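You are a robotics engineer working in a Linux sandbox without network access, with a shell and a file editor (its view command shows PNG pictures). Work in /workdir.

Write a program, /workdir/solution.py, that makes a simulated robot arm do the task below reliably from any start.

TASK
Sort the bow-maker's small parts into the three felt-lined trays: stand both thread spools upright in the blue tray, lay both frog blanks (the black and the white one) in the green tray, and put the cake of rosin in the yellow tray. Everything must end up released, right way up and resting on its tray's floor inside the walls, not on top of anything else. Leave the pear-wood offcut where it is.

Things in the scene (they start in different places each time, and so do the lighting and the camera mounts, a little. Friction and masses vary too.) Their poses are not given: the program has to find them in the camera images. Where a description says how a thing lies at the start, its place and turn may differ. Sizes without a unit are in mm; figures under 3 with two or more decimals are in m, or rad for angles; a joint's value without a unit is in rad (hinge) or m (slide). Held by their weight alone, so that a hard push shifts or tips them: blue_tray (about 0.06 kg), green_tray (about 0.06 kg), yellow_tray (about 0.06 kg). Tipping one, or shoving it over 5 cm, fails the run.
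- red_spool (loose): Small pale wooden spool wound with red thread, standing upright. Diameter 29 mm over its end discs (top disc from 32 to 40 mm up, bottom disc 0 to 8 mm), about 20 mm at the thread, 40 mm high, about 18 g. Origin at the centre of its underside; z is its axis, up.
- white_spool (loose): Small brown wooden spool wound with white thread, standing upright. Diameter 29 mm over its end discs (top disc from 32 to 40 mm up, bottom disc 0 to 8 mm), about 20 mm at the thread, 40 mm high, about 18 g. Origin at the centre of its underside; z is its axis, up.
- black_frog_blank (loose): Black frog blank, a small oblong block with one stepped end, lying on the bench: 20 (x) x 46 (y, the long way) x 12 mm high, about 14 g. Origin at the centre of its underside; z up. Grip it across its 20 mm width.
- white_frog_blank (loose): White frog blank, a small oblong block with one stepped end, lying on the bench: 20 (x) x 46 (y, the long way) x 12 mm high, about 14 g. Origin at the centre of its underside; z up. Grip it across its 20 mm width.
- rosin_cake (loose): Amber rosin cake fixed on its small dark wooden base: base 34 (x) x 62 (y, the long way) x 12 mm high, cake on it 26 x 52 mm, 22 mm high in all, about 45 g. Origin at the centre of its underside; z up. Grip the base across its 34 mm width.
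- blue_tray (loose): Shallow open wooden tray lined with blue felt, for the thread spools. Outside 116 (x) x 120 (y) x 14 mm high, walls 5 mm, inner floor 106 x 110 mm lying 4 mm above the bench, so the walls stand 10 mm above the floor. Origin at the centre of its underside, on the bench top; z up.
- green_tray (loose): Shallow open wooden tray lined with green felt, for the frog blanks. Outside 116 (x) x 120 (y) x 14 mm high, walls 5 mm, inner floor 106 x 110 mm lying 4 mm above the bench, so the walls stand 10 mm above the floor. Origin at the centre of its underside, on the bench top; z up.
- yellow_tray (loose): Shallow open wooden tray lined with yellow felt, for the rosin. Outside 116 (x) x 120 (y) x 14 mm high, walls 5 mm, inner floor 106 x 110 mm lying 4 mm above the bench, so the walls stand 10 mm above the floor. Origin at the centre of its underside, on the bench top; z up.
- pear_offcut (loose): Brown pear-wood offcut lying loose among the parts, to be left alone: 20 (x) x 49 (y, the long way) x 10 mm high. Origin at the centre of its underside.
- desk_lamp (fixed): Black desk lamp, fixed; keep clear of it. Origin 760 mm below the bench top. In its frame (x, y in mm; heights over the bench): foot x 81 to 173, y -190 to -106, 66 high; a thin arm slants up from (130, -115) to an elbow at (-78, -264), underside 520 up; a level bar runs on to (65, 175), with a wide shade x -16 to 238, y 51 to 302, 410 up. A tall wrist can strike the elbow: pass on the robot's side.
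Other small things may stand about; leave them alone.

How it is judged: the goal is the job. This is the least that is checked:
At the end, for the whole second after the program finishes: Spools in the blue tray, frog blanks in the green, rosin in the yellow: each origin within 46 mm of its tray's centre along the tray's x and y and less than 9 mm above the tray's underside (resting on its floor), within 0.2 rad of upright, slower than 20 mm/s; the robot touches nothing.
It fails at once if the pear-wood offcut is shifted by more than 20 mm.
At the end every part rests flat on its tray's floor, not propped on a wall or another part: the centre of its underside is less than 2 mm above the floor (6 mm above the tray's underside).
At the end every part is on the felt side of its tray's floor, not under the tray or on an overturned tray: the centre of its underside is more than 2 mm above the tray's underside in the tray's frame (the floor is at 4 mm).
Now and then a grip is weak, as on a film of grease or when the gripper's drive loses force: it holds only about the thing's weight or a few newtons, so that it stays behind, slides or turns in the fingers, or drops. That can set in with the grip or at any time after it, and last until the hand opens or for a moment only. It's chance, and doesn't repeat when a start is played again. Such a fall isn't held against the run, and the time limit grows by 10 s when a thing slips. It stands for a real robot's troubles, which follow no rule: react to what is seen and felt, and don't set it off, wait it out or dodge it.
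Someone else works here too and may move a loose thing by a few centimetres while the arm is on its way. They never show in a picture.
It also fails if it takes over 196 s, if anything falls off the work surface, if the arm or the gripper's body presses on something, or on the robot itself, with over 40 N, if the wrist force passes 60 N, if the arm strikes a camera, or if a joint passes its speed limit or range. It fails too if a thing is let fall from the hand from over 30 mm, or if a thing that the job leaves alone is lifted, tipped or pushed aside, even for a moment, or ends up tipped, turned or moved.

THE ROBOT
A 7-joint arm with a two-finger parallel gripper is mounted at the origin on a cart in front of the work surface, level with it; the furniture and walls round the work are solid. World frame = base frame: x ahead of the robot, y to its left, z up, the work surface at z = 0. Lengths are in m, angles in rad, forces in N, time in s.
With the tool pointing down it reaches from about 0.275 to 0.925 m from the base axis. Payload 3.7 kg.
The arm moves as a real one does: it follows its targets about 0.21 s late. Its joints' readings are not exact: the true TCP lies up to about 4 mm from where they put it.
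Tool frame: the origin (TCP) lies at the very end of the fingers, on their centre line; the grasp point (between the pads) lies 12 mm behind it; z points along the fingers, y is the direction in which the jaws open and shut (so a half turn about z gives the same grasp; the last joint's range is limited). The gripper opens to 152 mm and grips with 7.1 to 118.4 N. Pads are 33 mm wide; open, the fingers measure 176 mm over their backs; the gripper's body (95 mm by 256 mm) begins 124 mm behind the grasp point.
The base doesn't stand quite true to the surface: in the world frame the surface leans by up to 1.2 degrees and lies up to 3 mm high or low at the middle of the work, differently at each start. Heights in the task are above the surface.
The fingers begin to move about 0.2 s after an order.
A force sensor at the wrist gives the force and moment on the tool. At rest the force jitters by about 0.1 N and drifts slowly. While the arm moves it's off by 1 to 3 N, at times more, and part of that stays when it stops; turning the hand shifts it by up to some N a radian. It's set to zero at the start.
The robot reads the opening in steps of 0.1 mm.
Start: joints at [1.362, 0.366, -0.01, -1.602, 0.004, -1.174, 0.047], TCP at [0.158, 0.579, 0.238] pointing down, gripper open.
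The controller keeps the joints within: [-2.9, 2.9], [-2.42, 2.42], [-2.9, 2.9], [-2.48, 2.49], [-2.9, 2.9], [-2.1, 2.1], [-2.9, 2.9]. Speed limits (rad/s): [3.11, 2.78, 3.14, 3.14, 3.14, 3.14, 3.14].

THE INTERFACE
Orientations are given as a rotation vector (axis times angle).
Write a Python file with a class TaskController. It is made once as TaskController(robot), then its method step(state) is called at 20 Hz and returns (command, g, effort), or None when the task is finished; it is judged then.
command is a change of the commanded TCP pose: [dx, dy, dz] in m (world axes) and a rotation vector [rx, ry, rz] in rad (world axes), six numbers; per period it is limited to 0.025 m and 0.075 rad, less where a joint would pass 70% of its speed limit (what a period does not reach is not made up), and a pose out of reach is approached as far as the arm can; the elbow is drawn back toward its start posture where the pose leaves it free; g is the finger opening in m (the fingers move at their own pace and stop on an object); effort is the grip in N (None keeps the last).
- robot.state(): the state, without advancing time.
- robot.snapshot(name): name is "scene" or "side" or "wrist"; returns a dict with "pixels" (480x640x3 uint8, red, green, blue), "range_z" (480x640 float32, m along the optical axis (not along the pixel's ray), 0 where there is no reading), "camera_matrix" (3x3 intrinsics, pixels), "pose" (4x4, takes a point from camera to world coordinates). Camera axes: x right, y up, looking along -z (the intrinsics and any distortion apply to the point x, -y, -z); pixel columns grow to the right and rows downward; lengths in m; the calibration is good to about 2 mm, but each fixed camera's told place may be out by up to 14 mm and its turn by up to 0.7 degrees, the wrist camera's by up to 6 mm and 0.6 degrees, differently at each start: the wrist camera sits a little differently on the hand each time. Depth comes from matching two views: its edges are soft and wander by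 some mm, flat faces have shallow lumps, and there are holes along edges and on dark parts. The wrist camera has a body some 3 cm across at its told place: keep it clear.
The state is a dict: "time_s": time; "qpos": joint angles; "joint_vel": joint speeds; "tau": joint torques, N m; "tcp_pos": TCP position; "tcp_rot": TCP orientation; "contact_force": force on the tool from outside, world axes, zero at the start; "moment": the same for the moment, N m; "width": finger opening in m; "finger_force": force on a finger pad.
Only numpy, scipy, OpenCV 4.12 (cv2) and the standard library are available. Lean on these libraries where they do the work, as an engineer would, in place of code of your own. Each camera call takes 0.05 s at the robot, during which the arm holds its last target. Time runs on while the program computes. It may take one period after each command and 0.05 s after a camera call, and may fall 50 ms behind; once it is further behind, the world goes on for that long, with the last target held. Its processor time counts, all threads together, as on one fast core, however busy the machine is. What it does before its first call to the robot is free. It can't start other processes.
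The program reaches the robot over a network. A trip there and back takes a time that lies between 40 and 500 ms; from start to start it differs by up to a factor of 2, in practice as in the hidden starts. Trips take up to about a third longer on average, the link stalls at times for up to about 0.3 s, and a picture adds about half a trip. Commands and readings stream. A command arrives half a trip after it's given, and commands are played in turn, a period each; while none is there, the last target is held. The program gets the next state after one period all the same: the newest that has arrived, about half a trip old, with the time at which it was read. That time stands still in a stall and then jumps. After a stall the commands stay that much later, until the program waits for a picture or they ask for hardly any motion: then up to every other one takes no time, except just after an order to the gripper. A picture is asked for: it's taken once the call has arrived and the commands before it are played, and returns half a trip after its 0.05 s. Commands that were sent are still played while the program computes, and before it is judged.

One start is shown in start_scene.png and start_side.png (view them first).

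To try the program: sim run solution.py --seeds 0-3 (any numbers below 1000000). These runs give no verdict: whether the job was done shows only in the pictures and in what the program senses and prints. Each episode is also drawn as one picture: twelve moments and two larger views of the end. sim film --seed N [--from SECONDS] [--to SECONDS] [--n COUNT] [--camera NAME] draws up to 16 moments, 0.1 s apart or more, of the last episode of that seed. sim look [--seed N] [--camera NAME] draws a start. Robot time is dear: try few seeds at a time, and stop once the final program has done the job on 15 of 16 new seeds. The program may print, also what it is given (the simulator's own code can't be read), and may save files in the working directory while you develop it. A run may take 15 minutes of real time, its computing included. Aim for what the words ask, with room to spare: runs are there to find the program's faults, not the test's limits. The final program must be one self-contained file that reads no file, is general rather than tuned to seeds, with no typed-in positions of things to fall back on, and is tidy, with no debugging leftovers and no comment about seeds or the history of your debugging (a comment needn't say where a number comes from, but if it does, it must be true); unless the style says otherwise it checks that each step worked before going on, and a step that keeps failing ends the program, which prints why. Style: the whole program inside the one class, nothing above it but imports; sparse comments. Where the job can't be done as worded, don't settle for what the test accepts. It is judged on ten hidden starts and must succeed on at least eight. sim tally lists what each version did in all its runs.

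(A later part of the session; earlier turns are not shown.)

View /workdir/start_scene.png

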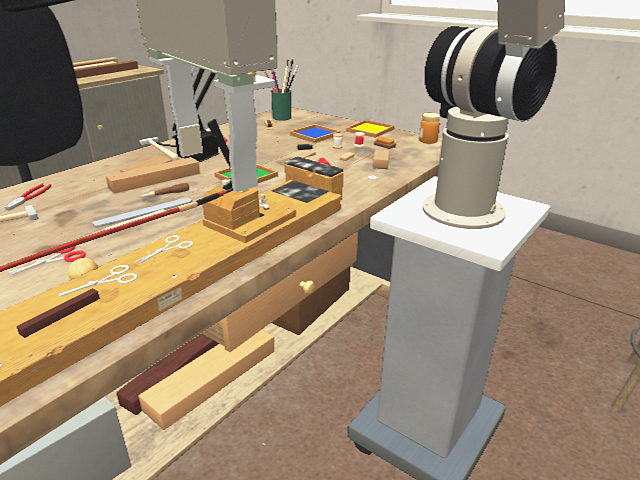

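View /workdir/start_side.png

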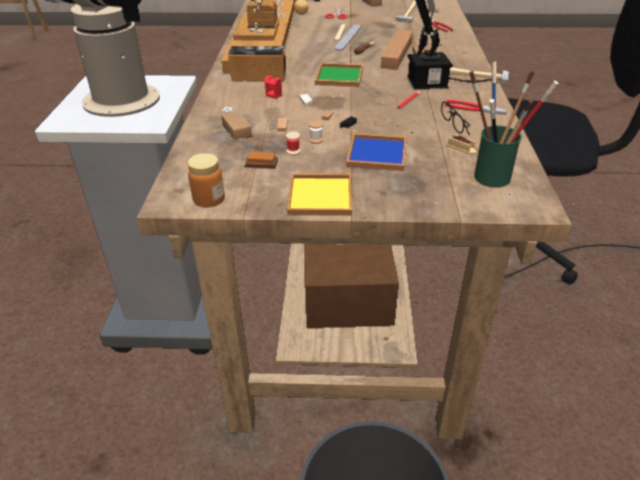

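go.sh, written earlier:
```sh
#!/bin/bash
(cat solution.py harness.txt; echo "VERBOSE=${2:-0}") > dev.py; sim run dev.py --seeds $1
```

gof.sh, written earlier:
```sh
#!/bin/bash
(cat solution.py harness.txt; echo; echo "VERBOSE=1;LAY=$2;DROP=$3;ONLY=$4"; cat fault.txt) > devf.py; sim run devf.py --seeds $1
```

```bash
cd /workdir && wc -l solution.py && sed -n 1,420p solution.py
```

```bash
cd /workdir && sed -n 420,760p solution.py
```

```bash
cd /workdir && sed -n '760,$p' solution.py; cat go.sh gof.sh ed.py; sim tally
```

```text
1075 solution.py
from collections import Counter
from itertools import product
from types import SimpleNamespace

import cv2
import numpy as np
from scipy import ndimage
from scipy.optimize import least_squares, linear_sum_assignment
from scipy.spatial.distance import cdist
from scipy.spatial.transform import Rotation
from scipy.stats import siegelslopes


class TaskController:
    """Sorts the parts into their trays, looking before and after every grip and release.

    A pose is (x, y, z, yaw, tilt): the hand points down, is turned by yaw, and its fingers
    are tilted forward about the jaw axis. Methods that move the arm are generators of commands.
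    """

    class Setback(Exception):
        """A step did not work; it may be tried again."""

    class Blocked(Setback):
        """There is no room for a step; there may be once other parts have gone."""

    class Failure(Exception):
        """The job cannot go on."""

    PARTS = {"first spool": "spool", "second spool": "spool", "rosin": "rosin",
             "black frog": "black frog", "white frog": "white frog"}
    TRAY = {"spool": "blue", "rosin": "yellow", "black frog": "green", "white frog": "green"}
    # Length, width and height when the right way up.
    SIZE = {"spool": (0.029, 0.029, 0.040), "rosin": (0.062, 0.034, 0.022),
            "black frog": (0.046, 0.020, 0.012), "white frog": (0.046, 0.020, 0.012)}
    FLOOR, RIM, INNER = 0.004, 0.014, 0.054

    LINKS = np.array([(0, 0, 0.3034), (0, 0, 0), (0, 0.09, 0), (0, 0, 0.5506),
                      (0, -0.0698, 0), (0, 0, 0.4371), (0, -0.0504, 0)])
    AXES = np.array([(0, 0, 1), (0, 1, 0), (0, 0, 1), (0, -1, 0), (0, 0, 1), (0, -1, 0), (0, 0, 1)])
    LIMITS = np.array([2.9, 2.42, 2.9, 2.48, 2.9, 2.1, 2.9])
    HAND_LENGTH = 0.4102
    ELBOW_PULL = 0.033 * np.array([0, 1, 1, 1, 1, 1, 0])
    # Spheres (x, y, z, radius) round the upper arm, from the elbow, and the forearm, from the wrist.
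    UPPER_ARM = np.array([(0, y, 0, 0.08) for y in (-0.09, -0.04, 0.01, 0.06)]
                         + [(0, 0, -z, 0.06) for z in (0.07, 0.13, 0.19, 0.25)])
    FOREARM = np.array([(0, 0, -z, 0.043) for z in np.arange(0, 0.4, 0.035)]
                       + [(0, -0.04, 0, 0.043), (0, 0.05, 0, 0.046), (0, 0.055, -0.03, 0.042)])
    # Boxes (centre, half size) round the gripper's body, the camera and the flange.
    BODY = np.array([[(0, 0, -0.203), (0.048, 0.128, 0.067)],
                     [(0.067, 0.02, -0.25), (0.025, 0.025, 0.03)],
                     [(0, 0, -0.33), (0.027, 0.027, 0.06)]])
    FINGER_HALF, FINGER_THICK, PAD_THICK, PAD_CORNER = 0.0165, 0.012, 0.003, (0.015, 0, -0.044)

    PERIOD, TIME_LIMIT, TRIES = 0.05, 196, 6
    FIRM, GENTLE, BUMP = 18.0, 8.0, 12.0
    FAST, CARRY, SLOW, CREEP, TURN = 0.32, 0.18, 0.07, 0.025, 1.2
    SWING_HEIGHT, SURVEY_HEIGHT, SURVEY_RADIUS = 0.36, 0.26, 0.42
    TILTS = (0.0, 0.14, -0.14, 0.27, -0.27)
    WIDE, TIP_GAP, HEADROOM, ARM_ROOM = 0.10, 0.004, 0.016, 0.025

    def __init__(self, robot):
        self.robot = robot
        self.parts = dict.fromkeys(self.PARTS)
        self.trays = {}
        self.spots = np.zeros((0, 3))
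        self.lamp = np.zeros((0, 4))
        self.plane = np.zeros(3)
        self.held = None
        self.effort = self.GENTLE
        # For each kind of part that has fallen: a place that its underside is taken to face.
        self.fell_from = {}
        self.script = self.run()

    def step(self, state):
        self.state = state
        try:
            return next(self.script), self.opening, self.effort
        except StopIteration:
            print("Done: every part was seen resting in its tray.")
        except (self.Failure, self.Setback) as reason:
            print(f"Stopped: {reason}.")
        return None

    # ---- The job ----

    def run(self):
        yield from self.prepare()
        setbacks, deferred, troubled, checked, name = Counter(), Counter(), False, False, None
        while self.unsorted() or not checked:
            if self.state["time_s"] > self.TIME_LIMIT + 10 * sum(setbacks.values()):
                raise self.Failure("out of time with " + ", ".join(self.unsorted()) + " left")
            try:
                if troubled:
                    yield from self.recover()
                    troubled = False
                elif self.held:
                    checked = False
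                    yield from self.place(name)
                elif not self.unsorted():
                    checked = True
                    yield from self.final_check()
                else:
                    name = min(self.unsorted(), key=lambda n: (self.parts[n] is not None, deferred[n], not setbacks[n]))
                    yield from self.pick(name)
            except self.Setback as reason:
                print(f"{self.state['time_s']:.1f} s, {name}: {reason}")
                setbacks[name] += 1
                troubled = True
                if isinstance(reason, self.Blocked):
                    deferred[name] += 1
                    if deferred[name] == 2 and not self.is_sorted(self.parts[name]):
                        self.parts[name] = None
                if setbacks[name] >= self.TRIES:
                    raise self.Failure(f"{name} failed {self.TRIES} times; the last time {reason}")

    def unsorted(self):
        return [name for name, part in self.parts.items() if not self.is_sorted(part)]

    def is_sorted(self, part):
        if part is None or part.lie != "upright":
            return False
        tray = self.trays[self.TRAY[part.kind]]
        return (np.abs(self.local(part.xy, tray)).max() < 0.042
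                and -0.0035 < part.top - self.FLOOR - part.size[2] < 0.0025)

    def prepare(self):
        """Calibrates the camera, swings to the work and finds the lamp, trays and parts."""
        self.home = self.state["qpos"].copy()
        self.rotation = Rotation.from_rotvec(self.state["tcp_rot"])
        ahead = self.rotation.apply((1, 0, 0))
        self.pose = np.array([*self.state["tcp_pos"], np.arctan2(ahead[1], ahead[0]), 0])
        self.opening = self.state["width"]
        self.calibrate(self.robot.snapshot("wrist"))
        side = self.robot.snapshot("side")
        overview = self.make_view(side, side["pose"], np.zeros(side["range_z"].shape, bool))
        self.guess_trays(overview)
        self.map_spots(overview, lowest=0.03)
        foot = self.guess_foot(overview)

        self.opening = 0.0
        yield from self.move(self.at_height(self.pose, self.SWING_HEIGHT), self.FAST)
        bearing = np.arctan2(foot[1], foot[0])
        before_lamp = foot - 0.25 * foot / np.hypot(*foot)
        yield from self.move(np.array([*before_lamp, self.SWING_HEIGHT - 0.03, bearing, 0.65]), self.FAST)
        view = yield from self.look()
        self.model_lamp(view, foot)
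        yield from self.survey(list(self.PARTS))

    def final_check(self):
        """Looks at everything again; a part not confirmed from above is due for a close look."""
        if self.state["time_s"] > self.TIME_LIMIT - 15:
            return
        placed, self.parts = self.parts, dict.fromkeys(self.PARTS)
        yield from self.survey(list(self.PARTS))
        known = [part for part in self.parts.values() if part]
        for name, part in placed.items():
            part.top = 0
            if any(np.hypot(*(part.xy - other.xy)) < 0.015 for other in known):
                continue
            slots = [n for n in self.PARTS if self.PARTS[n] == part.kind and self.parts[n] is None]
            if slots:
                self.parts[slots[0]] = part

    def survey(self, names):
        """Looks over the work from above until the named parts have been seen."""
        targets = [tray[:2] for tray in self.trays.values()]
        middle = np.mean(targets, axis=0)
        targets += [middle, middle * 0.8]
        while targets and any(self.parts[name] is None for name in names):
            views = np.array([self.vantage(target) for target in targets])
            index = np.linalg.norm(views[:, :2] - self.pose[:2], axis=1).argmin()
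            targets.pop(index)
            self.opening = 0.0
            yield from self.travel(views[index], self.FAST)
            yield from self.look()

    def vantage(self, target):
        """A pose on the robot's side of the lamp from which the camera sees the target."""
        reach, bearing = np.hypot(*target), np.arctan2(target[1], target[0])
        radius = min(self.SURVEY_RADIUS, reach - 0.02)
        tilt = np.clip(np.arctan2(reach - radius - 0.05, self.SURVEY_HEIGHT), 0, 0.45)
        radius += 0.1 * tilt
        return np.array([radius * np.cos(bearing), radius * np.sin(bearing),
                         self.SURVEY_HEIGHT, bearing, tilt])

    def pick(self, name):
        if self.parts[name] is None:
            yield from self.survey([name])
            if self.parts[name] is None:
                raise self.Setback("it is nowhere to be seen")
            return
        grasp = self.plan_grasp(self.parts[name])
        for _ in range(4):
            part = yield from self.look_for(name, grasp.pose, grasp.turn)
            if self.is_sorted(part):
                return
            expected, grasp = grasp.pose, self.plan_grasp(part)
            if self.alike(grasp.pose, expected):
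                break
        if grasp.room < 0.001 or grasp.arm_room < 0.003:
            raise self.Blocked("there is no room to grip it")

        self.opening, self.effort = grasp.opening, self.GENTLE
        yield from self.wait_for_fingers()
        yield from self.travel(self.hover(grasp.pose), self.CARRY)
        yield from self.settle(0.002)
        yield from self.lower(grasp.pose)
        # Easing up while the fingers shut keeps the arm from creeping down onto the part.
        self.opening = 0.0
        yield from self.rise(0.001, self.CREEP)
        yield from self.wait_for_fingers()
        shut = self.state["width"]
        # A spool may be caught by its thread, a frog blank short of its pointed end.
        thinnest = (0.55 if part.kind == "spool" else 0.8) * grasp.size[1]
        if not thinnest < shut < grasp.size[1] + 0.004:
            self.opening = grasp.opening
            raise self.Setback(f"the fingers shut to {shut * 1000:.0f} mm")
        self.held, self.parts[name] = grasp, None
        self.spots = self.spots[~self.covers(part, self.spots, 0.006)]
        yield from self.rise(0.010, self.CREEP)
        self.effort = self.FIRM
        yield from self.rise(self.hover(self.pose)[2] - self.pose[2], self.SLOW)
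        yield from self.settle(0.006)
        if self.state["finger_force"] < 0.35 * self.FIRM:
            yield from self.lower(grasp.pose + (0, 0, 0.001, 0, 0))
            yield from self.let_go()
            self.parts[name] = part
            raise self.Setback("the grip was weak")

    def place(self, name):
        held = self.held
        colour = self.TRAY[held.kind]
        spot = self.plan_release(held)
        for _ in range(4):
            yield from self.travel(self.hover(self.backed(spot.pose, 0.018)), self.CARRY)
            view = yield from self.look()
            if held.aim is None:
                self.check_load(view)
            if colour not in view.seen:
                yield from self.find_tray_again(colour)
            expected, spot = spot.pose, self.plan_release(held)
            if self.alike(spot.pose, expected):
                break
        if spot.room < 0 or spot.arm_room < 0:
            raise self.Setback(f"there is no room at the {colour} tray")

        yield from self.travel(self.hover(spot.pose), self.CARRY)
        yield from self.settle(0.002)
        self.effort = self.GENTLE
        yield from self.lower(spot.pose)
        if held.aim is not None:
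            self.fell_from[held.kind] = self.backed(self.pose + (0, 0, 0, held.aim, 0), 0.1)[:2]
        yield from self.let_go()
        if not self.is_sorted((yield from self.look_for(name, self.pose, held.turn))):
            raise self.Setback("it does not rest properly in its tray")

    def lower(self, pose):
        """Goes straight down, slowly at the end; a touch just short of the pose counts as there."""
        yield from self.move(self.at_height(pose, pose[2] + 0.008), self.SLOW, limit=6.0)
        yield from self.move(pose, self.CREEP, limit=6.0)
        calm = self.state["contact_force"]
        try:
            yield from self.settle(0.0015, limit=5.0)
        except self.Setback:
            touching = np.linalg.norm(self.state["contact_force"] - calm) > 5.0
            if not touching or self.state["tcp_pos"][2] > pose[2] + 0.0045:
                raise

    def rise(self, height, speed):
        """Goes straight up, as far as the lamp allows."""
        poses = self.pose + np.outer(np.linspace(0, max(height, 0), 12), (0, 0, 1, 0, 0))
        if height > 0.015:
            joints = np.tile(self.state["qpos"], (len(poses), 1))
            for _ in range(2):
                joints = self.track(joints, poses, 0)
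            rooms = self.arm_room(joints)[:, 0]
            poses = poses[np.minimum.accumulate(rooms) >= min(rooms[0], -0.005)]
        yield from self.move(poses[-1], speed, limit=3 * self.BUMP)

    def let_go(self):
        """Opens the fingers a little and draws them up clear of whatever was between them."""
        height = 0.040
        if self.held:
            height, self.opening = self.held.size[2], self.held.size[1] + 0.009
        self.held = None
        yield from self.rise(0.002, self.CREEP)
        yield from self.wait_for_fingers()
        clear = self.ground(self.pose) + self.FLOOR + height + 0.012 + self.hang(self.pose)
        if self.pose[2] < clear - 0.012:
            yield from self.rise(0.010, self.CREEP)
        yield from self.rise(clear - self.pose[2], self.SLOW)
        yield from self.settle(0.006)

    def recover(self):
        """Backs away upward, keeping the load if it is still there."""
        if self.held and not self.load_lost():
            self.effort = self.FIRM
            yield from self.rise(self.hover(self.pose)[2] - self.pose[2], self.SLOW)
            return
        if self.held or self.pose[2] < self.hover(self.pose)[2] - 0.008:
            yield from self.let_go()
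        yield from self.look()

    def look_for(self, name, pose, straighten):
        """Sees the part afresh between the open fingers, from over a pose or from close by."""
        viewpoint = self.backed(pose, 0.018)
        if straighten:
            viewpoint = self.choose([
                SimpleNamespace(pose=self.backed(np.array([*pose[:3], yaw, tilt]), 0.018),
                                merit=-0.01 * abs(tilt) - 0.002 * abs(yaw - pose[3]))
                for yaw in self.headings(pose[:2], pose[3], np.pi / 4, 2.7)
                for tilt in self.TILTS], 0.04).pose
        roomy = self.safe_heights(self.pose[None], self.WIDE)[0]
        if self.pose[2] < roomy - 0.005:
            yield from self.travel(self.at_height(self.pose, roomy), self.CARRY)
        self.opening = self.WIDE
        yield from self.travel(self.hover(viewpoint), self.FAST)
        yield from self.wait_for_fingers()
        view = yield from self.look()
        if name not in view.seen:
            self.parts[name] = None
            for pose in self.wider_views():
                yield from self.travel(pose, self.FAST)
                yield from self.look()
                if self.parts[name]:
                    break
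            else:
                raise self.Setback("it is not where it was")
        return self.parts[name]

    def find_tray_again(self, colour):
        for pose in self.wider_views():
            yield from self.travel(pose, self.CARRY)
            view = yield from self.look()
            if colour in view.seen:
                return
        raise self.Setback(f"the {colour} tray cannot be made out")

    def wider_views(self):
        """Poses round the present one that show what the hand now hides."""
        poses = [self.hover(self.backed(self.pose, back)) for back in (0.06, -0.04)]
        return [pose for pose in poses if self.arm_room(self.postures(pose[None])).min() > 0.01]

    # ---- Choosing grips and places ----

    def plan_grasp(self, part):
        """The most upright grip that has room at the part, at its tray and beside the lamp.

        A fallen part is gripped at a slant and righted by a quarter turn about the jaw axis.
        Where there is no room for that, it is first just carried to its tray and aimed better.
        """
        fallen = part.lie != "upright"
        ways = [(0, sign * tilt, -sign * np.pi / 2) for tilt in (np.pi / 4, 0.6, 0.95) for sign in (1, -1) if fallen]
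        ways += [(0, tilt, 0) for tilt in self.TILTS]
        if fallen or part.kind != "spool":
            ways += [(np.pi / 2, tilt, 0) for tilt in self.TILTS]
        best = None
        for twist, tilt, turn in ways:
            grasp = self.best_grasp(part, twist, tilt, turn)
            release = self.plan_release(grasp)
            grasp.arm_room = min(grasp.arm_room, release.arm_room)
            merit = min(grasp.arm_room, self.ARM_ROOM) + 10 * min(grasp.room, 0.003)
            merit -= 0.05 * (grasp.room < 0.001 or grasp.arm_room < 0.003 or release.room < 0)
            merit -= 0.015 * bool(twist) + 0.025 * (fallen and not turn) + 0.04 * (not release.useful)
            if best is None or merit > best_merit + 0.002:
                best, best_merit = grasp, merit
            if best_merit > self.ARM_ROOM + 0.027:
                break
        return best

    def best_grasp(self, part, twist, tilt, turn):
        """The best grip at one tilt, across the part or, with a twist, along it."""
        length, width, height = np.array(part.size)[[1, 0, 2] if twist else [0, 1, 2]]
        base = self.FLOOR * any(np.abs(self.local(part.xy, tray)).max() < self.INNER for tray in self.trays.values())
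        if part.top - height > base + 0.0025:
            base = part.top - height
        points = self.obstacles(part.xy, 0.11)
        points = points[~self.covers(part, points, 0.004)]
        behind = self.fell_from.get(part.kind, (0, 0))
        facing = part.yaw + np.pi * (self.local(part.xy, (*behind, part.yaw))[0] < 0)

        yaws = self.headings(part.xy, part.yaw + twist, np.pi, 2.8)
        shifts = [0, -0.007, 0.007, -0.013, 0.013]
        lifts = [lift for lift in (0, 0.003, 0.007, 0.014, 0.023) if lift < height - 0.008]
        if part.kind == "spool" and part.lie == "upright":
            yaws, shifts = self.headings(part.xy, 0, np.pi / 12, 1.9), [0]
        elif part.kind == "spool":
            shifts, lifts = [-0.004 * np.sign(tilt) if turn else 0], [0, 0.003, 0.013][:3 if twist else 2]
        elif turn:
            shifts, lifts = [0.007 * np.sign(tilt) * (height < 0.015)], [0]
        if turn and part.lie == "side":
            yaws = self.headings(part.xy, facing + np.pi * (turn < 0), 2 * np.pi, 3.15)

        options = []
        for yaw in yaws:
            nearby = np.c_[self.local(points[:, :2], (*part.xy, yaw)), points[:, 2]]
            choices = []
            for shift, lift, gap in product(shifts, lifts, (0.009, 0.006, 0.004)):
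                tip = base + self.TIP_GAP + lift
                room = self.finger_room(nearby - (shift, 0, 0), tip, width / 2 + gap, tilt)
                merit = (min(room, 0.008) + 0.2 * min(room, 0.015) + 0.6 * gap - 0.05 * (room < 0.001)
                         - 0.3 * abs(shift) - 0.012 * lift / height)
                choices.append((merit, room, shift, tip, gap))
            merit, room, shift, tip, gap = max(choices)
            z = self.ground(part.xy) + tip + self.FINGER_HALF * abs(np.sin(tilt))
            pose = self.backed(np.array([*part.xy, z, yaw, tilt]), -shift)
            centre = np.array([*part.xy, self.ground(part.xy) + base + height / 2])
            # Which way the part's top will face, from the hand's yaw, if it is not upright on release.
            aim = None if part.lie == "upright" else facing - yaw
            if turn:
                aim = None if part.lie == "side" else np.pi * (turn < 0)
            options.append(SimpleNamespace(
                kind=part.kind, size=(height, width, length) if turn else (length, width, height),
                pose=pose, room=room, merit=merit, turn=turn, tilt=tilt + turn, aim=aim,
                opening=width + 2 * gap, offset=self.orientation(pose).inv().apply(centre - pose[:3])))
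        return self.choose(options, height)

    def plan_release(self, held):
        """The place in the tray with most room; the first of a pair leaves room for the other."""
```

```text
        """The place in the tray with most room; the first of a pair leaves room for the other."""
        colour = self.TRAY[held.kind]
        tray = self.trays[colour]
        length, width, height = held.size
        inside = [p for p in self.parts.values() if self.is_sorted(p) and self.TRAY[p.kind] == colour]
        spread = held.kind != "rosin" and held.aim is None and not inside
        points = self.thin(self.obstacles(tray[:2], 0.10, above=self.FLOOR + 0.004), 0.004)
        if not self.held:
            for part in filter(None, self.parts.values()):
                points = points[self.is_sorted(part) | ~self.covers(part, points, 0.004)]
        grid = np.array(list(product(np.linspace(-0.03, 0.03, 13), repeat=2)))
        ahead, _, up = self.orientation((0, 0, 0, 0, held.tilt)).apply(held.offset)
        dip = self.FINGER_HALF * abs(np.sin(held.tilt))
        z = self.FLOOR + max(0.0015 + height / 2 - up, self.TIP_GAP + dip)
        bearing = np.arctan2(tray[1], tray[0])

        options = []
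        for yaw in self.headings(tray[:2], tray[2], np.pi / 2, 1.9 if held.aim is None and not held.turn else 2.6):
            flat = self.local(points[:, :2], (*tray[:2], yaw)) - grid[:, None]
            nearby = np.dstack([flat + (ahead, 0), np.broadcast_to(points[:, 2], flat.shape[:2])])
            rooms = np.minimum(self.finger_room(nearby, z - dip, width / 2 + 0.0045, held.tilt),
                               self.box_distance(flat, (length / 2, width / 2)).min(axis=1))
            merits = np.minimum(rooms, 0.008 if spread else 0.02) - 0.002 * abs(yaw - bearing)
            merits += (0.1 if spread else -0.01) * np.abs(grid).sum(axis=1) - 0.05 * (rooms < 0.001)
            for index in np.argsort(-merits)[:8]:
                xy = tray[:2] + self.turned(grid[index] - (ahead, 0), yaw)
                pose = np.array([*xy, self.ground(xy) + z, yaw, held.tilt])
                options.append(SimpleNamespace(pose=pose, room=rooms[index], merit=merits[index], useful=True))
        if held.aim is not None:
            self.weigh_next_grip(options, held.aim, bearing)
        return self.choose(options, height + self.FLOOR)

    def weigh_next_grip(self, options, aim, bearing):
        """Favours laying a fallen part so that the arm has room for the slanted grip to come."""
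        poses = np.array([option.pose for option in options])
        facing = (poses[:, 3] + aim - bearing + np.pi / 2) % (2 * np.pi)
        poses[:, 2] = self.ground(poses) + 0.04
        poses[:, 3] = bearing + facing % np.pi - np.pi / 2
        poses[:, 4] = np.where(facing < np.pi, -np.pi / 4, np.pi / 4)
        for option, room in zip(options, self.arm_room(self.postures(poses)).min(axis=1)):
            option.useful = room > self.ARM_ROOM
            option.merit += 0.03 * option.useful

    def choose(self, options, height):
        """Weighs the options' merits against the arm's room, below and above, and the way to go."""
        poses = np.array([option.pose for option in options])
        above = poses.copy()
        above[:, 2] = np.maximum(self.safe_heights(poses, self.WIDE), self.ground(poses) + height + self.HEADROOM)
        rooms = self.arm_room(self.postures(np.vstack([poses, above]))).min(axis=1)
        for option, room in zip(options, rooms.reshape(2, -1).min(axis=0)):
            option.arm_room = room
            way = np.hypot(*(option.pose - self.pose)[:2])
            option.merit += (0.5 * min(room, self.ARM_ROOM) + 0.03 * min(room, 0.07) - 0.03 * (room < 0.003)
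                             - (0.004 if way < 0.04 else 0.0007) * abs(option.pose[3] - self.pose[3])
                             - 0.03 * min(way, 0.04))
        return max(options, key=lambda option: option.merit)

    @staticmethod
    def headings(xy, yaw, step, sweep):
        """The yaws, a step apart, within a sweep of pointing away from the base."""
        yaws = yaw + step * np.arange(-round(13 / step), round(13 / step) + 1)
        return yaws[np.abs(yaws - np.arctan2(xy[1], xy[0])) < sweep]

    def finger_room(self, points, tip, half_opening, tilt):
        """The least gap between the fingers and points (ahead, across, height) that reach them."""
        over = points[..., 2] - tip
        lean = np.maximum(over, 0) * np.tan(tilt) / 2
        flat = np.stack([np.abs(points[..., 0] + lean) - np.abs(lean), points[..., 1]], axis=-1)
        flat[..., 0] = np.maximum(flat[..., 0], 0)
        gaps = self.box_distance(flat, (self.FINGER_HALF, half_opening + self.FINGER_THICK))
        return np.where(over > -0.003, gaps, 1).min(axis=-1, initial=1)

    def obstacles(self, xy, radius, above=0.0):
        """Points (x, y, height) on everything near a place, whole tray walls included."""
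        side = np.linspace(-1, 1, 37)
        ring = np.vstack([np.c_[side, np.full_like(side, s)] for s in (-1, 1)])
        ring = np.vstack([ring, ring[:, ::-1]])
        ring = np.vstack([ring * self.INNER, ring * (self.INNER + 0.005)])
        walls = [np.c_[tray[:2] + self.turned(ring, tray[2]), np.full(len(ring), self.RIM)]
                 for tray in self.trays.values()]
        points = np.vstack([self.spots, *walls])
        return points[(np.hypot(*(points[:, :2] - xy).T) < radius) & (points[:, 2] > above)]

    def covers(self, part, points, margin):
        flat = self.local(points[:, :2], (*part.xy, part.yaw))
        if part.kind == "spool" and part.lie == "upright":
            return np.hypot(*flat.T) < part.size[0] / 2 + margin
        return self.box_distance(flat, np.array(part.size[:2]) / 2) < margin

    # ---- The arm's model ----

    def frames(self, joints):
        """Origins and orientations of the seven links, for many postures at once."""
        turns = Rotation.from_rotvec((joints[:, :, None] * self.AXES).reshape(-1, 3)).as_matrix()
        origin, frame, origins, frames = np.zeros((len(joints), 3)), np.eye(3), [], []
        for link, turn in zip(self.LINKS, turns.reshape(-1, 7, 3, 3).swapaxes(0, 1)):
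            origin, frame = origin + frame @ link, frame @ turn
            origins.append(origin)
            frames.append(frame)
        tool = frame * (-1, -1, 1)
        tcp = origin + self.HAND_LENGTH * tool[:, :, 2]
        return np.stack(origins, axis=1), np.stack(frames, axis=1), tcp, tool

    def track(self, joints, poses, periods):
        """One step toward the poses, with the elbow drawn back as by the arm's controller."""
        origins, frames, tcp, tool = self.frames(joints)
        axes = np.einsum("nkij,kj->nki", frames, self.AXES)
        jacobian = np.concatenate([np.cross(axes, tcp[:, None] - origins), axes], axis=2)
        twist = (self.orientation(poses) * Rotation.from_matrix(tool).inv()).as_rotvec()
        pull = periods * self.ELBOW_PULL * (self.home - joints)
        error = np.c_[poses[:, :3] - tcp, twist] - np.einsum("nki,nk->ni", jacobian, pull)
        normal = jacobian.swapaxes(1, 2) @ jacobian + 1e-5 * np.eye(6)
        change = pull + (jacobian @ np.linalg.solve(normal, error[..., None]))[..., 0]
        return joints + change / np.maximum(1, np.abs(change).max(axis=1, keepdims=True) / 0.6)

    def postures(self, poses):
        """The postures in which the arm would arrive at the poses from where it is."""
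        joints = np.tile(self.state["qpos"], (len(poses), 1))
        for share in np.linspace(0.1, 1, 10):
            joints = self.track(joints, self.pose + share * (poses - self.pose), 4)
        return self.track(joints, poses, 0)

    def arm_room(self, joints):
        """Each posture's distance from (the lamp, other tall things and the arm's own limits)."""
        origins, frames, tcp, tool = self.frames(joints)
        limits = (self.LIMITS - np.abs(joints)).min(axis=1) - 0.03
        rooms = [np.ones(len(joints)), np.minimum(limits, np.hypot(*origins[:, 5, :2].T) - 0.2)]
        for link, spheres in ((2, self.UPPER_ARM), (4, self.FOREARM)):
            centres = origins[:, link + 1, None] + spheres[:, :3] @ frames[:, link].swapaxes(1, 2)
            gaps = (cdist(centres.reshape(-1, 3), self.lamp[:, :3]) - self.lamp[:, 3]).min(axis=1, initial=1)
            rooms[0] = np.minimum(rooms[0], (gaps.reshape(len(joints), -1) - spheres[:, 3]).min(axis=1))
        for index, spheres in enumerate((self.lamp, self.bulk)):
            spheres = spheres[cdist(spheres[:, :2], tcp[:, :2]).min(axis=1) < 0.4]
            seen_from_hand = (spheres[:, :3] - tcp[:, None]) @ tool
            for centre, half in self.BODY:
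                gaps = self.box_distance(seen_from_hand - centre, half) - spheres[:, 3]
                rooms[index] = np.minimum(rooms[index], gaps.min(axis=1, initial=1))
        return np.stack(rooms, axis=1)

    # ---- Moving ----

    def hang(self, pose):
        """How far the fingers or the load reach below the TCP."""
        dip = self.FINGER_HALF * abs(np.sin(pose[4]))
        if not self.held:
            return dip
        length, _, height = self.held.size
        askew = pose[4] - self.held.tilt
        extent = (length * abs(np.sin(askew)) + height * abs(np.cos(askew))) / 2
        return max(dip, extent - self.orientation(pose).apply(self.held.offset)[2])

    def safe_heights(self, poses, opening=None):
        """The TCP heights at which the fingers and the load pass over everything."""
        half = (opening or (self.held.size[1] if self.held else max(self.opening, self.state["width"]))) / 2
        radius = max(np.hypot(half + self.FINGER_THICK, self.FINGER_HALF), 0.036) + 0.01
        points = self.thin(self.obstacles(poses[:, :2].mean(axis=0), np.ptp(poses[:, :2], axis=0).max() + 0.2), 0.006)
        beyond = np.maximum(cdist(poses[:, :2], points[:, :2]) - radius, 0)
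        slope = 1 / np.tan(np.maximum(np.abs(poses[:, 4:]), 0.15))
        tallest = (points[:, 2] - slope * beyond).max(axis=1, initial=self.RIM)
        if self.held:
            # High enough not to drag the load along if it slides down onto the bench.
            tallest = np.maximum(tallest, self.held.size[2] - 0.012)
        return self.ground(poses) + tallest + self.HEADROOM + [self.hang(pose) for pose in poses]

    def hover(self, pose):
        return self.at_height(pose, self.safe_heights(pose[None])[0])

    def travel(self, goal, speed):
        """Goes over the clutter and under or round the lamp."""
        share = np.linspace(0, 1, 25)[:, None]
        straight = self.pose + share * (goal - self.pose)
        low = min(self.pose[2], goal[2])
        climb = straight[:, 2] - low
        levels = [low + climb] + ([low + climb ** 3 / climb.max() ** 2, low] if climb.max() > 0.01 else [])
        detours = [(0, 0)]
        if np.hypot(*(goal - self.pose)[:2]) > 0.03:
            detours += list(product((0, -0.05, -0.1, -0.16), (0, -0.07, 0.07)))[1:]
        routes = []
        for detour in detours:
            route = straight.copy()
            route[:, :2] += np.sin(np.pi * share) * self.turned(np.array(detour), np.arctan2(*straight[12, 1::-1]))
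            run = np.r_[0, np.cumsum(np.hypot(*np.diff(route[:, :2], axis=0).T))]
            floor = (self.safe_heights(route) - 0.6 * np.abs(run - run[:, None])).max(axis=1)
            for rank, level in enumerate(levels):
                route[:, 2] = np.maximum(floor, level)
                routes.append((run[-1] + 3 * route[:, 2].max() + (0, 0.02, 0.7)[rank], route.copy()))

        best, best_room = None, -np.inf
        for _, route in sorted(routes, key=lambda entry: entry[0]):
            legs = [np.array([self.pose, route[0]]), route, np.array([route[-1], goal])]
            legs = [self.timed(leg, speed) for leg in legs if np.ptp(leg, axis=0).max() > 0.001]
            room, rate = self.rehearse(legs)
            if room > best_room + 0.003:
                best, best_room, stretch = legs, room, max(1, rate / 1.4)
            if room > 0.7 * self.ARM_ROOM:
                break
        if best_room < -0.005:
            raise self.Blocked("no way leads past the lamp")
        for leg in best:
            steps = np.linspace(0, len(leg) - 1, round(len(leg) * stretch))
            yield from self.follow(np.stack([np.interp(steps, range(len(leg)), column) for column in leg.T], axis=1))

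    def rehearse(self, legs):
        """The arm's least room and highest joint speed along the legs of a route."""
        visited = [self.track(self.state["qpos"][None], self.pose[None], 0)[0]]
        for pose in (pose for leg in legs for pose in leg[::-3][::-1]):
            visited.append(self.track(visited[-1][None], pose[None], 3)[0])
        rooms = self.arm_room(np.array(visited))
        least = rooms.min(axis=0)
        # Leaving a tight spot is judged by where it leads.
        least = np.where(least > rooms[0] - 0.001, np.maximum(rooms[-1], rooms[-1] - rooms[0] - 0.001), least)
        return least.min(), np.abs(np.diff(visited, axis=0)).max(initial=0) / (3 * self.PERIOD)

    def timed(self, path, speed):
        """One pose per period along a path, starting and ending gently."""
        change = np.diff(path, axis=0)
        spans = np.linalg.norm(change / (speed, speed, speed, self.TURN, self.TURN / 2), axis=1)
        clock = np.r_[0, np.cumsum(spans + 1e-9)]
        ramp = 0.3 if clock[-1] > 0.1 else 0.15
        count = int(np.ceil(max(clock[-1], ramp) / self.PERIOD))
        pace = np.convolve(np.ones(count), np.hanning(round(ramp / self.PERIOD) + 2)[1:-1])
        times = np.cumsum(pace) / pace.sum() * clock[-1]
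        return np.stack([np.interp(times, clock, column) for column in path.T], axis=1)

    def move(self, goal, speed, limit=BUMP):
        yield from self.follow(self.timed(np.array([self.pose, goal]), speed), limit)

    def follow(self, poses, limit=BUMP):
        calm = self.state["contact_force"]
        for pose in poses:
            rotation = self.orientation(pose)
            command = np.r_[pose[:3] - self.pose[:3], (rotation * self.rotation.inv()).as_rotvec()]
            self.pose, self.rotation = pose, rotation
            yield command
            self.feel(calm, limit)

    def feel(self, calm, limit):
        if np.linalg.norm(self.state["contact_force"] - calm) > limit:
            raise self.Setback("the hand met something")
        if self.load_lost():
            self.fell_from[self.held.kind] = self.state["tcp_pos"][:2]
            raise self.Setback("it slipped from the fingers")

    def load_lost(self):
        return bool(self.held) and self.state["width"] < 0.011

    def settle(self, tolerance, limit=BUMP):
        """Waits until the arm is at its pose, and makes up what it stays well short of."""
        calm, still, stamp = self.state["contact_force"], 0, None
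        for _ in range(120):
            error = self.pose[:3] - self.state["tcp_pos"]
            twist = (self.rotation * Rotation.from_rotvec(self.state["tcp_rot"]).inv()).as_rotvec()
            pace = np.abs(self.state["joint_vel"][[1, 3, 6]]).max()
            if self.state["time_s"] != stamp:
                still, stamp = (still + 1) * (pace < 0.02), self.state["time_s"]
            close = np.linalg.norm(error) < (tolerance if still < 14 else max(tolerance, 0.003))
            if close and np.linalg.norm(twist) < 0.015 and pace < 0.08:
                return
            if still > 24:
                still = 0
                yield np.r_[np.clip(0.7 * error, -0.01, 0.01), np.clip(0.7 * twist, -0.03, 0.03)]
            else:
                yield np.zeros(6)
            self.feel(calm, limit)
        raise self.Setback("the arm does not reach its pose")

    def wait_for_fingers(self):
        """Waits until the fingers are at their opening, or have stopped on something."""
        widths = {}
        for count in range(50):
            widths[self.state["time_s"]] = self.state["width"]
            recent = list(widths.values())[-4:]
            stopped = len(widths) > 3 and np.ptp(recent) < 0.0004
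            pressing = self.state["finger_force"] > 0.5 * self.effort and self.opening < recent[-1]
            if abs(recent[-1] - self.opening) < 0.0012 or (stopped and (pressing or len(widths) > 22)):
                return
            yield np.zeros(6)

    # ---- Seeing ----

    def calibrate(self, shot):
        """Finds the camera's true place on the hand from the pale upper ends of the two pads."""
        hand = np.eye(4)
        hand[:3, :3], hand[:3, 3] = self.rotation.as_matrix(), self.pose[:3]
        self.told_mount = np.linalg.inv(hand) @ shot["pose"]
        self.lens = shot["camera_matrix"]
        apart = self.state["width"] + self.PAD_THICK
        corners = np.array(self.PAD_CORNER) + np.outer((-0.5, 0.5), (0, apart, 0))
        grey = shot["pixels"].mean(axis=2).astype(np.float32)
        ridges = cv2.morphologyEx(grey, cv2.MORPH_TOPHAT, np.ones((1, 17)))
        ridges[cv2.medianBlur(shot["range_z"], 5) > 0.235] = 0
        found = []
        for u, v in self.project(corners, self.told_mount).astype(int):
            patch = ridges[v - 35:v + 45, u - 35:u + 35]
            labels, _ = ndimage.label(patch > 0.55 * np.percentile(patch, 98))
            rows, columns = np.nonzero(labels == np.bincount(labels.ravel())[1:].argmax() + 1)
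            top = rows.min() - 0.5
            found.append((np.polyval(np.polyfit(rows, columns, 1), top) + u - 35, top + v - 35))
        rays = self.rays(*np.transpose(found), self.lens)
        middle = rays.mean(axis=0) * apart / np.linalg.norm(rays[0] - rays[1])
        self.mount = self.told_mount.copy()
        self.mount[:3, 3] = self.PAD_CORNER - self.mount[:3, :3] @ middle
        if np.linalg.norm(self.mount - self.told_mount) > 0.014:
            raise self.Failure("the wrist camera cannot be calibrated on the finger pads")

    def look(self):
        yield from self.settle(0.003)
        view = self.digest(self.robot.snapshot("wrist"), self.robot.state()["width"])
        yield np.zeros(6)
        return view

    def digest(self, shot, width):
        """Brings the trays, the parts and the map of obstacles up to date with a wrist picture."""
        hand = shot["pose"] @ np.linalg.inv(self.told_mount)
        view = self.make_view(shot, hand @ self.mount, self.hand_mask(shot, width))
        view.hand = hand
        for colour in self.trays:
            self.locate_tray(view, colour)
        self.map_spots(view, lowest=0.0035)
        found = self.find_frogs(view) + self.find_tall_parts(view)
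        work = np.mean(list(self.trays.values()), axis=0)[:2]
        farthest = max(np.hypot(*tray[:2]) for tray in self.trays.values()) + 0.07
        found = [part for part in found if np.hypot(*part.xy) < farthest and np.hypot(*(part.xy - work)) < 0.45]
        for kind in self.SIZE:
            names = [name for name in self.PARTS if self.PARTS[name] == kind]
            if self.held and self.held.kind == kind:
                names.remove(min(names, key=lambda name: self.parts[name] is not None))
            matches = [part for part in found if part.kind == kind]
            costs = [[np.hypot(*(part.xy - self.parts[name].xy)) if self.parts[name] else 0.05
                      for part in matches] for name in names]
            for row, column in zip(*linear_sum_assignment(np.reshape(costs, (len(names), len(matches))))):
                if costs[row][column] < 0.1:
                    self.parts[names[row]] = matches[column]
                    view.seen.add(names[row])
        return view

    def hand_mask(self, shot, width):
        """The pixels that show the hand or its load."""
        signs = np.array(list(product((-1, 1), repeat=3)))
        boxes = [(0, side * (width + self.FINGER_THICK) / 2, -0.07)
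                 + signs * (self.FINGER_HALF, self.FINGER_THICK / 2, 0.07) for side in (-1, 1)]
```

```text
                 + signs * (self.FINGER_HALF, self.FINGER_THICK / 2, 0.07) for side in (-1, 1)]
        if self.held:
            load = signs * (np.array(self.held.size) / 2 + (0.006, 0, 0.006))
            boxes.append(self.held.offset + self.orientation((0, 0, 0, 0, self.held.tilt)).inv().apply(load))
        depth = shot["range_z"]
        ahead = self.rays(*np.indices(depth.shape)[::-1], self.lens) @ self.mount[0, :3] * depth + self.mount[0, 3]
        body = ((depth > 0) & (depth < 0.2) & (np.abs(ahead) < 0.055)).astype(np.uint8)
        mask = np.maximum.accumulate(cv2.morphologyEx(body, cv2.MORPH_OPEN, np.ones((5, 5))), axis=0)
        for corners in boxes:
            cv2.fillConvexPoly(mask, cv2.convexHull(self.project(corners, self.mount).astype(np.int32)), 1)
        return cv2.dilate(mask, np.ones((15, 15))) > 0

    def make_view(self, shot, camera, hidden):
        """Points, heights over the bench, and colours relative to the bench's."""
        depth = cv2.medianBlur(shot["range_z"], 3)
        rows, columns = np.indices(depth.shape, dtype=np.float32)
        rays = self.rays(columns, rows, shot["camera_matrix"]) @ camera[:3, :3].T
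        points = rays * depth[..., None] + camera[:3, 3]
        jump = cv2.morphologyEx(depth, cv2.MORPH_GRADIENT, np.ones((3, 3)))
        sharp = (depth > 0) & (jump < 10 * depth / shot["camera_matrix"][0, 0])
        valid = sharp & ~hidden & (depth > 0.1)
        pixels = cv2.blur(shot["pixels"], (3, 3)).astype(np.float32) + 1

        sample, tint = points[::5, ::5][valid[::5, ::5]], pixels[::5, ::5][valid[::5, ::5]]
        wood = ((tint[:, 0] > 1.1 * tint[:, 1]) & (tint[:, 0] < 2.6 * tint[:, 2])
                & (np.abs(sample[:, 2]) < 0.035) & (np.hypot(*sample[:, :2].T) < 1))
        sample, tint = sample[wood], tint[wood]
        if len(sample) < 200:
            raise self.Setback("the bench cannot be made out")
        design = np.c_[sample[:, :2], np.ones(len(sample))]
        plane = self.plane + (0, 0, np.median(sample[:, 2] - design @ self.plane))
        for band in (0.012, 0.006, 0.004, 0.002, 0.002):
            near = np.abs(sample[:, 2] - design @ plane) < band
            plane = np.linalg.lstsq(design[near], sample[near, 2], rcond=None)[0]
        self.plane = plane
        blind = cv2.copyMakeBorder(hidden[1:-1, 1:-1].astype(np.uint8), 1, 1, 1, 1, cv2.BORDER_CONSTANT, value=1)
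        return SimpleNamespace(
            camera=camera, lens=shot["camera_matrix"], rays=rays, points=points, sharp=sharp, valid=valid,
            hidden=hidden, margin=cv2.dilate(blind, np.ones((7, 7))) > 0, pixels=pixels, seen=set(),
            height=points[..., 2] - self.ground(points), tone=pixels / np.median(tint[near], axis=0))

    def map_spots(self, view, lowest):
        """Replaces the remembered obstacle points that this view covers."""
        world = self.spots + np.outer(self.ground(self.spots), (0, 0, 1))
        u, v = self.project(world, view.camera, view.lens).round().astype(int).T
        rows, columns = view.hidden.shape
        shown = ~view.margin[np.clip(v, 0, rows - 1), np.clip(u, 0, columns - 1)]
        raised = view.valid & (view.height > lowest) & (view.height < 0.3)
        raised = cv2.morphologyEx(raised.astype(np.uint8), cv2.MORPH_OPEN, np.ones((2, 2))) > 0
        fresh = np.c_[view.points[raised][:, :2], view.height[raised]]
        reach = np.hypot(*fresh[:, :2].T)
        fresh = fresh[(reach > 0.2) & (reach < 1) & (np.abs(fresh[:, 1]) < fresh[:, 0] + 0.25)]
        for tray in self.trays.values():
            on_floor = np.abs(self.local(fresh[:, :2], tray)).max(axis=1) < self.INNER
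            fresh = fresh[~on_floor | (fresh[:, 2] > self.FLOOR + lowest)]
        self.spots = self.thin(np.vstack([self.spots[~shown], fresh]), 0.002)
        tall = self.thin(self.spots[self.spots[:, 2] > 0.045], 0.02)
        self.bulk = np.c_[tall[:, :2], tall[:, 2] + self.ground(tall), np.full(len(tall), 0.012)]

    @staticmethod
    def felt(view, colour):
        red, green, blue = np.moveaxis(view.tone, 2, 0)
        if colour == "blue":
            return (blue > 2.2 * red) & (blue > 1.4 * green)
        if colour == "green":
            return (green > 1.7 * red) & (green > 1.15 * blue)
        return (green > 1.35 * blue) & (red > 1.25 * blue) & (green > 1.1) & (green > 0.85 * red)

    @staticmethod
    def black(view, tint):
        """Dark pixels that are grey to within a tint, which bright felt nearby may give them."""
        red, green, blue = np.moveaxis(view.pixels, 2, 0)
        _, dark_green, dark_blue = np.moveaxis(view.tone, 2, 0)
        grey = (np.abs(green - red) < tint * red + 3) & (np.abs(blue - green) < tint * green + 5)
        return grey & (dark_green < 0.55) & (dark_blue > 0.9 * dark_green)

    def guess_trays(self, view):
        reach = np.hypot(view.points[..., 0], view.points[..., 1])
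        for colour in set(self.TRAY.values()):
            felt = self.felt(view, colour) & view.valid & (np.abs(view.height) < 0.02) & (reach < 0.95)
            outlines = [self.rectangle(view.points[blob][:, :2]) for blob in self.blobs(felt, 100)]
            if not outlines:
                raise self.Failure(f"the {colour} tray is not in sight")
            xy, _, yaw = min(outlines, key=lambda outline: np.abs(outline[1] - 0.1).sum())
            self.trays[colour] = np.array([*xy, yaw])

    def locate_tray(self, view, colour):
        """Fits a square to the rim round the felt, if enough of it shows."""
        felt = self.felt(view, colour) & view.valid & (np.abs(view.height - self.FLOOR) < 0.004)
        felt &= np.abs(view.points[..., :2] - self.trays[colour][:2]).max(axis=2) < 0.15
        felt = cv2.morphologyEx(felt.astype(np.uint8), cv2.MORPH_OPEN, np.ones((5, 5)))
        if felt.sum() < 800:
            return
        floor = view.points[felt > 0][::7, :2]
        outline = cv2.convexHull(floor.astype(np.float32))[:, 0]
        wooden = (view.tone[..., 0] > view.tone[..., 2]) & (view.tone[..., 0] > 0.6)
        rim = (cv2.dilate(felt, np.ones((31, 31))) > 0) & view.valid & wooden
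        rim = view.points[rim & (np.abs(view.height - 0.013) < 0.003)][::5, :2]
        if len(rim) < 40:
            return

        def misfit(tray):
            return np.r_[np.abs(self.local(rim, tray)).max(axis=1) - self.INNER - 0.0025,
                         3 * np.maximum(np.abs(self.local(outline, tray)).max(axis=1) - self.INNER - 0.001, 0)]

        old = self.trays[colour]
        xy, _, yaw = self.rectangle(floor)
        fits = [least_squares(misfit, start, loss="soft_l1", f_scale=0.002, x_scale=(1, 1, 15), max_nfev=15)
                for start in (old, (*xy, yaw))]
        fit = min(fits, key=lambda fit: fit.cost)
        tray = fit.x
        tray[2] = old[2] + (tray[2] - old[2] + np.pi / 4) % (np.pi / 2) - np.pi / 4
        flat = np.abs(self.local(rim, tray))
        on_walls = (np.abs(flat - self.INNER - 0.0025) < 0.004) & (flat[:, ::-1] < 0.045)
        if np.median(np.abs(fit.fun[:len(rim)])) > 0.0025 or on_walls.mean(axis=0).min() < 0.1:
            return
        self.trays[colour] = tray
        view.seen.add(colour)
        carried = np.abs(self.local(self.spots[:, :2], old)).max(axis=1) < self.INNER + 0.008
        self.spots[carried, :2] = tray[:2] + self.turned(self.local(self.spots[carried, :2], old), tray[2])
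        for part in filter(None, self.parts.values()):
            if np.abs(self.local(part.xy, old)).max() < self.INNER:
                part.xy = tray[:2] + self.turned(self.local(part.xy, old), tray[2])

    def make_part(self, kind, xy, yaw, top, lie):
        """A part's size is along its yaw, across it and upward; fallen, it is gripped by its ends."""
        length, width, height = size = self.SIZE[kind]
        if lie != "upright":
            size = (height, length, width) if lie == "side" else (width, length, height)
            yaw += 0 if kind == "spool" else np.pi / 2
        return SimpleNamespace(kind=kind, xy=xy, yaw=yaw, top=top, lie=lie, size=size)

    def find_frogs(self, view):
        """The frog blanks, outlined by colour because dark things have holes in their depth."""
        red, _, blue = np.moveaxis(view.tone, 2, 0)
        masks = {"black frog": self.black(view, 0.55), "white frog": (blue > 1.45) & (blue > 1.2 * red) & (red > 1.05)}
        found = []
        for kind, mask in masks.items():
            for blob in self.blobs(mask & ~view.hidden, 200):
                points, heights = view.points[blob][view.valid[blob]], view.height[blob][view.valid[blob]]
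                if view.margin[blob].any() or len(heights) < 30:
                    continue
                top = np.percentile(heights, 65)
                if not 0.009 < top < (0.04 if kind in self.fell_from else 0.024):
                    continue
                thickness = self.rectangle(points[heights > 0.7 * top, :2])[1][1]
                lie = "side" if top > 0.017 and thickness < 0.016 else "upright"
                # The black blank's outline takes in its sides.
                below = (0.010 if lie == "side" else 0.006) if kind == "black frog" else 0.001
                level = top - below + self.ground(points).mean()
                rays = view.rays[blob]
                flat = view.camera[:2, 3] + rays[:, :2] * (level - view.camera[2, 3]) / rays[:, 2:]
                xy, (length, width), yaw = self.rectangle(flat)
                pixel_area = np.mean(((level - view.camera[2, 3]) / view.lens[0, 0]) ** 2 / np.abs(rays[:, 2]) ** 3)
                fill = len(flat) * pixel_area / (length * width)
                if not (0.036 < length < 0.056 and 0.009 < width < 0.03 and fill > 0.75):
                    continue
                # The notch is in one corner, which changes sides when the blank is turned over.
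                notch = self.local(flat, (*xy, yaw)).prod(axis=1).mean()
                if lie == "upright" and kind in self.fell_from and notch > 3e-6:
                    lie = "over"
                found.append(self.make_part(kind, xy, yaw, top, lie))
                found[-1].dbg = (length, width, thickness, notch * 1e6, fill)
        return found

    def find_tall_parts(self, view):
        """The spools and the rosin, known by the size and colour of their upper faces."""
        found = []
        for blob in self.blobs(view.valid & (view.height > 0.0185), 200):
            heights, tones = view.height[blob], view.tone[blob]
            top = np.percentile(heights, 85)
            if view.margin[blob].any() or top > 0.06:
                continue
            face = heights > top - 0.007
            flat = view.points[blob][face, :2]
            xy, (length, width), yaw = self.rectangle(flat)
            along = np.abs(self.local(flat, (*xy, yaw))[:, 0]) / length
            if along.min() > 0.15:
                continue
            middle, ends = (np.median(tones[face][where], axis=0) for where in (along < 0.2, along > 0.35))
            wooden = ends[1] > 0.7 and 0.7 < ends[0] / ends[1] < 1.35 and 0.7 < ends[1] / ends[2] < 1.35
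            thread = middle[0] > 2 * middle[1] or middle[2] > 1.25 * middle[0]
            amber = middle[0] > 1.5 * middle[2] and middle[1] > 0.55
            if wooden and thread and top < 0.042 and 0.032 < length < 0.046 and 0.016 < width < 0.03:
                kind, lie = "spool", "side"
            elif wooden and 0.036 < top and 0.018 < width and length < 0.035:
                kind, lie = "spool", "upright"
                xy = np.array(cv2.minEnclosingCircle(flat.astype(np.float32) * 1000)[0]) / 1000
            elif amber and top < 0.038 and 0.04 < length < 0.058 and 0.02 < width < 0.031:
                kind, lie = "rosin", "upright"
            elif "rosin" in self.fell_from and 0.055 < length < 0.068 and width < 0.037 and middle[2] < 0.7:
                kind, lie = "rosin", "side" if width < 0.026 else "over"
            else:
                continue
            found.append(self.make_part(kind, xy, yaw, top, lie))
            found[-1].dbg = (length, width, *middle, *ends)
        return found

    def check_load(self, view):
        """Measures how the part sits in the fingers, in case it has slid or turned."""
        held = self.held
        length, width, height = held.size
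        upright = self.orientation((0, 0, 0, 0, held.tilt))
        points = upright.apply((view.points[view.sharp & view.hidden] - view.hand[:3, 3]) @ view.hand[:3, :3])
        top = upright.apply(held.offset) + (0, 0, height / 2)
        along, across, up = (points - top).T
        face = ((np.abs(along) < 0.3 * length) & (np.abs(across) < 0.2 * width)
                & (up < 0.015) & (up > -top[2] - 0.008))
        if face.sum() < 80:
            return
        along, up = along[face][::face.sum() // 80], up[face][::face.sum() // 80]
        slope, rise = siegelslopes(up, along)
        self.load = (face.sum(), slope, rise, np.median(np.abs(up - slope * along - rise)))
        if np.median(np.abs(up - slope * along - rise)) > 0.001 or np.ptp(along) < 0.3 * length:
            return
        if held.turn and abs(slope) > 0.5:
            return
        pitch = np.arctan(slope) if abs(slope) > 0.08 else 0
        centre = top + (0, 0, rise) + height / 2 * np.array([np.sin(pitch), 0, -np.cos(pitch)])
        held.offset = upright.inv().apply(centre)
        held.tilt = np.clip(held.tilt - pitch, -1, 1)

    def guess_foot(self, view):
        """The middle of the largest black thing that stands on the bench."""
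        reach = np.hypot(view.points[..., 0], view.points[..., 1])
        dark = view.valid & self.black(view, 0.25) & (np.abs(view.height - 0.045) < 0.03) & (np.abs(reach - 0.65) < 0.35)
        points = view.points[dark]
        if len(points) < 200:
            raise self.Failure("the lamp is not in sight")
        areas = ((points - view.camera[:3, 3]) ** 2).sum(axis=1)
        near = cdist(points[::10], points) < 0.08
        return np.median(points[near[(near @ areas).argmax()], :2], axis=0)

    def model_lamp(self, view, rough):
        """Spheres round the lamp, placed by its foot and turned the way that its arm leans."""
        dark = view.valid & self.black(view, 0.25)
        points, heights = view.points[dark], view.height[dark]
        distance = np.hypot(*(points[:, :2] - rough).T)
        foot = points[(distance < 0.1) & (heights > 0.04) & (heights < 0.075), :2]
        arm = points[(distance < 0.2) & (heights > 0.15)]
        if len(foot) < 500 or len(arm) < 30:
            raise self.Failure("the lamp cannot be made out")
        pivot, elbow, head = (0.13, -0.115, 0.066), (-0.078, -0.264, 0.545), (0.065, 0.175, 0.575)
        model = np.vstack([np.linspace(pivot, elbow, 20), np.linspace(elbow, head, 16), [(0.111, 0.176, 0.5)]])
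        lamps = []
        for yaw in np.radians(np.arange(0, 360, 2)):
            middle = np.percentile(self.turned(foot[::5], -yaw), (1, 99), axis=0).mean(axis=0)
            lamps.append(np.c_[self.turned(middle + model[:, :2] - (0.127, -0.148), yaw), model[:, 2]])
        centres = min(lamps, key=lambda lamp: np.mean(cdist(arm[::5], lamp).min(axis=1) ** 2))
        self.lamp = np.c_[centres, np.r_[np.full(36, 0.038), 0.15]]

    # ---- Geometry ----

    def ground(self, places):
        return places[..., :2] @ self.plane[:2] + self.plane[2]

    @staticmethod
    def at_height(pose, z):
        return np.array([*pose[:2], z, *pose[3:]])

    @staticmethod
    def alike(pose, other):
        return np.hypot(*(pose - other)[:2]) < 0.018 and abs(pose[3] - other[3]) < 0.6

    @staticmethod
    def backed(pose, distance):
        return pose - (distance * np.cos(pose[3]), distance * np.sin(pose[3]), 0, 0, 0)

    @staticmethod
    def orientation(poses):
        yaw, tilt = np.moveaxis(np.asarray(poses, float)[..., 3:], -1, 0)
        return Rotation.from_euler("ZYX", np.stack([yaw, -tilt, np.full_like(yaw, np.pi)], axis=-1))

    @staticmethod
    def turned(xy, yaw):
        return xy @ np.array([[np.cos(yaw), np.sin(yaw)], [-np.sin(yaw), np.cos(yaw)]])

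    def local(self, xy, frame):
        return self.turned(xy - np.asarray(frame[:2]), -frame[2])

    @staticmethod
    def box_distance(points, half):
        """Signed distances from a box centred on the origin."""
        excess = np.abs(points) - half
        return np.linalg.norm(np.maximum(excess, 0), axis=-1) + np.minimum(excess.max(axis=-1), 0)

    @staticmethod
    def thin(points, cell):
        """The highest point of each square cell."""
        points = points[np.argsort(-points[:, 2])]
        keys = np.floor(points[:, :2] / cell) @ (1e5, 1)
        return points[np.unique(keys, return_index=True)[1]]

    @staticmethod
    def rectangle(xy):
        """Centre, (length, width) and long direction of the least rectangle round points."""
        centre, size, angle = cv2.minAreaRect((xy * 1000).astype(np.float32))
        yaw = np.radians(angle) + (np.pi / 2 if size[1] > size[0] else 0)
        return np.array(centre) / 1000, np.sort(size)[::-1] / 1000, yaw

    @staticmethod
    def blobs(mask, least):
        """Pixel indices of each sizeable patch of a mask."""
        labels, _ = ndimage.label(cv2.morphologyEx(mask.astype(np.uint8), cv2.MORPH_OPEN, np.ones((3, 3))))
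        patches = ndimage.value_indices(labels, ignore_value=0).values()
        return [patch for patch in patches if len(patch[0]) >= least]

    @staticmethod
    def rays(columns, rows, lens):
        return np.stack([(columns - lens[0, 2]) / lens[0, 0], (lens[1, 2] - rows) / lens[1, 1],
                         -np.ones_like(rows)], axis=-1)

    def project(self, points, camera, lens=None):
        seen = (points - camera[:3, 3]) @ camera[:3, :3] * (1, -1, -1)
        pixels = seen @ (self.lens if lens is None else lens).T
        return pixels[:, :2] / np.maximum(pixels[:, 2:], 0.001)
#!/bin/bash
(cat solution.py harness.txt; echo "VERBOSE=${2:-0}") > dev.py; sim run dev.py --seeds $1
#!/bin/bash
(cat solution.py harness.txt; echo; echo "VERBOSE=1;LAY=$2;DROP=$3;ONLY=$4"; cat fault.txt) > devf.py; sim run devf.py --seeds $1
s=open('solution.py').read()
def rep(a,b):
    global s
    assert s.count(a)==1,(s.count(a),a)
    s=s.replace(a,b)
def span(a,b,new):
    global s
    i=s.index(a);j=s.index(b,i);s=s[:i]+new+s[j:]
def save(): open('solution.py','w').write(s)
versions 1-6: 17 runs
version 7, dev.py: 1 runs, on seeds 4; peak wrist force 3 N, highest fall 0 mm, largest shift of a thing to be left alone 0 mm
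version 8, dev.py: 4 runs, on seeds 4,6,10-11; peak wrist force 16 N, highest fall 0 mm, largest shift of a thing to be left alone 0 mm
version 9, dev.py: 1 runs, on seeds 4; peak wrist force 15 N, highest fall 1 mm, largest shift of a thing to be left alone 0 mm
version 10, devf.py: 1 runs, on seeds 6; peak wrist force 10 N, highest fall 0 mm, largest shift of a thing to be left alone 0 mm
version 11, devf.py: 1 runs, on seeds 6; peak wrist force 13 N, highest fall 0 mm, largest shift of a thing to be left alone 0 mm
version 12, devf.py: 1 runs, on seeds 6; peak wrist force 8 N, highest fall 1 mm, largest shift of a thing to be left alone 0 mm
version 13, devf.py: 1 runs, on seeds 6; peak wrist force 3 N, highest fall 2 mm, largest shift of a thing to be left alone 0 mm
version 14, devf.py: 1 runs, on seeds 11; peak wrist force 3 N, highest fall 4 mm, largest shift of a thing to be left alone 0 mm
version 15, devf.py: 2 runs, on seeds 12-13; peak wrist force 16 N, highest fall 17 mm, largest shift of a thing to be left alone 0 mm
version 16, devf.py: 4 runs, on seeds 12-15; peak wrist force 16 N, highest fall 32 mm, largest shift of a thing to be left alone 0 mm
version 17, devf.py: 1 runs, on seeds 15; peak wrist force 3 N, highest fall 18 mm, largest shift of a thing to be left alone 0 mm
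version 18, dev.py: 8 runs, on seeds 16-23; peak wrist force 19 N, highest fall 1 mm, largest shift of a thing to be left alone 0 mm
The program as it stands hasn't run.
```

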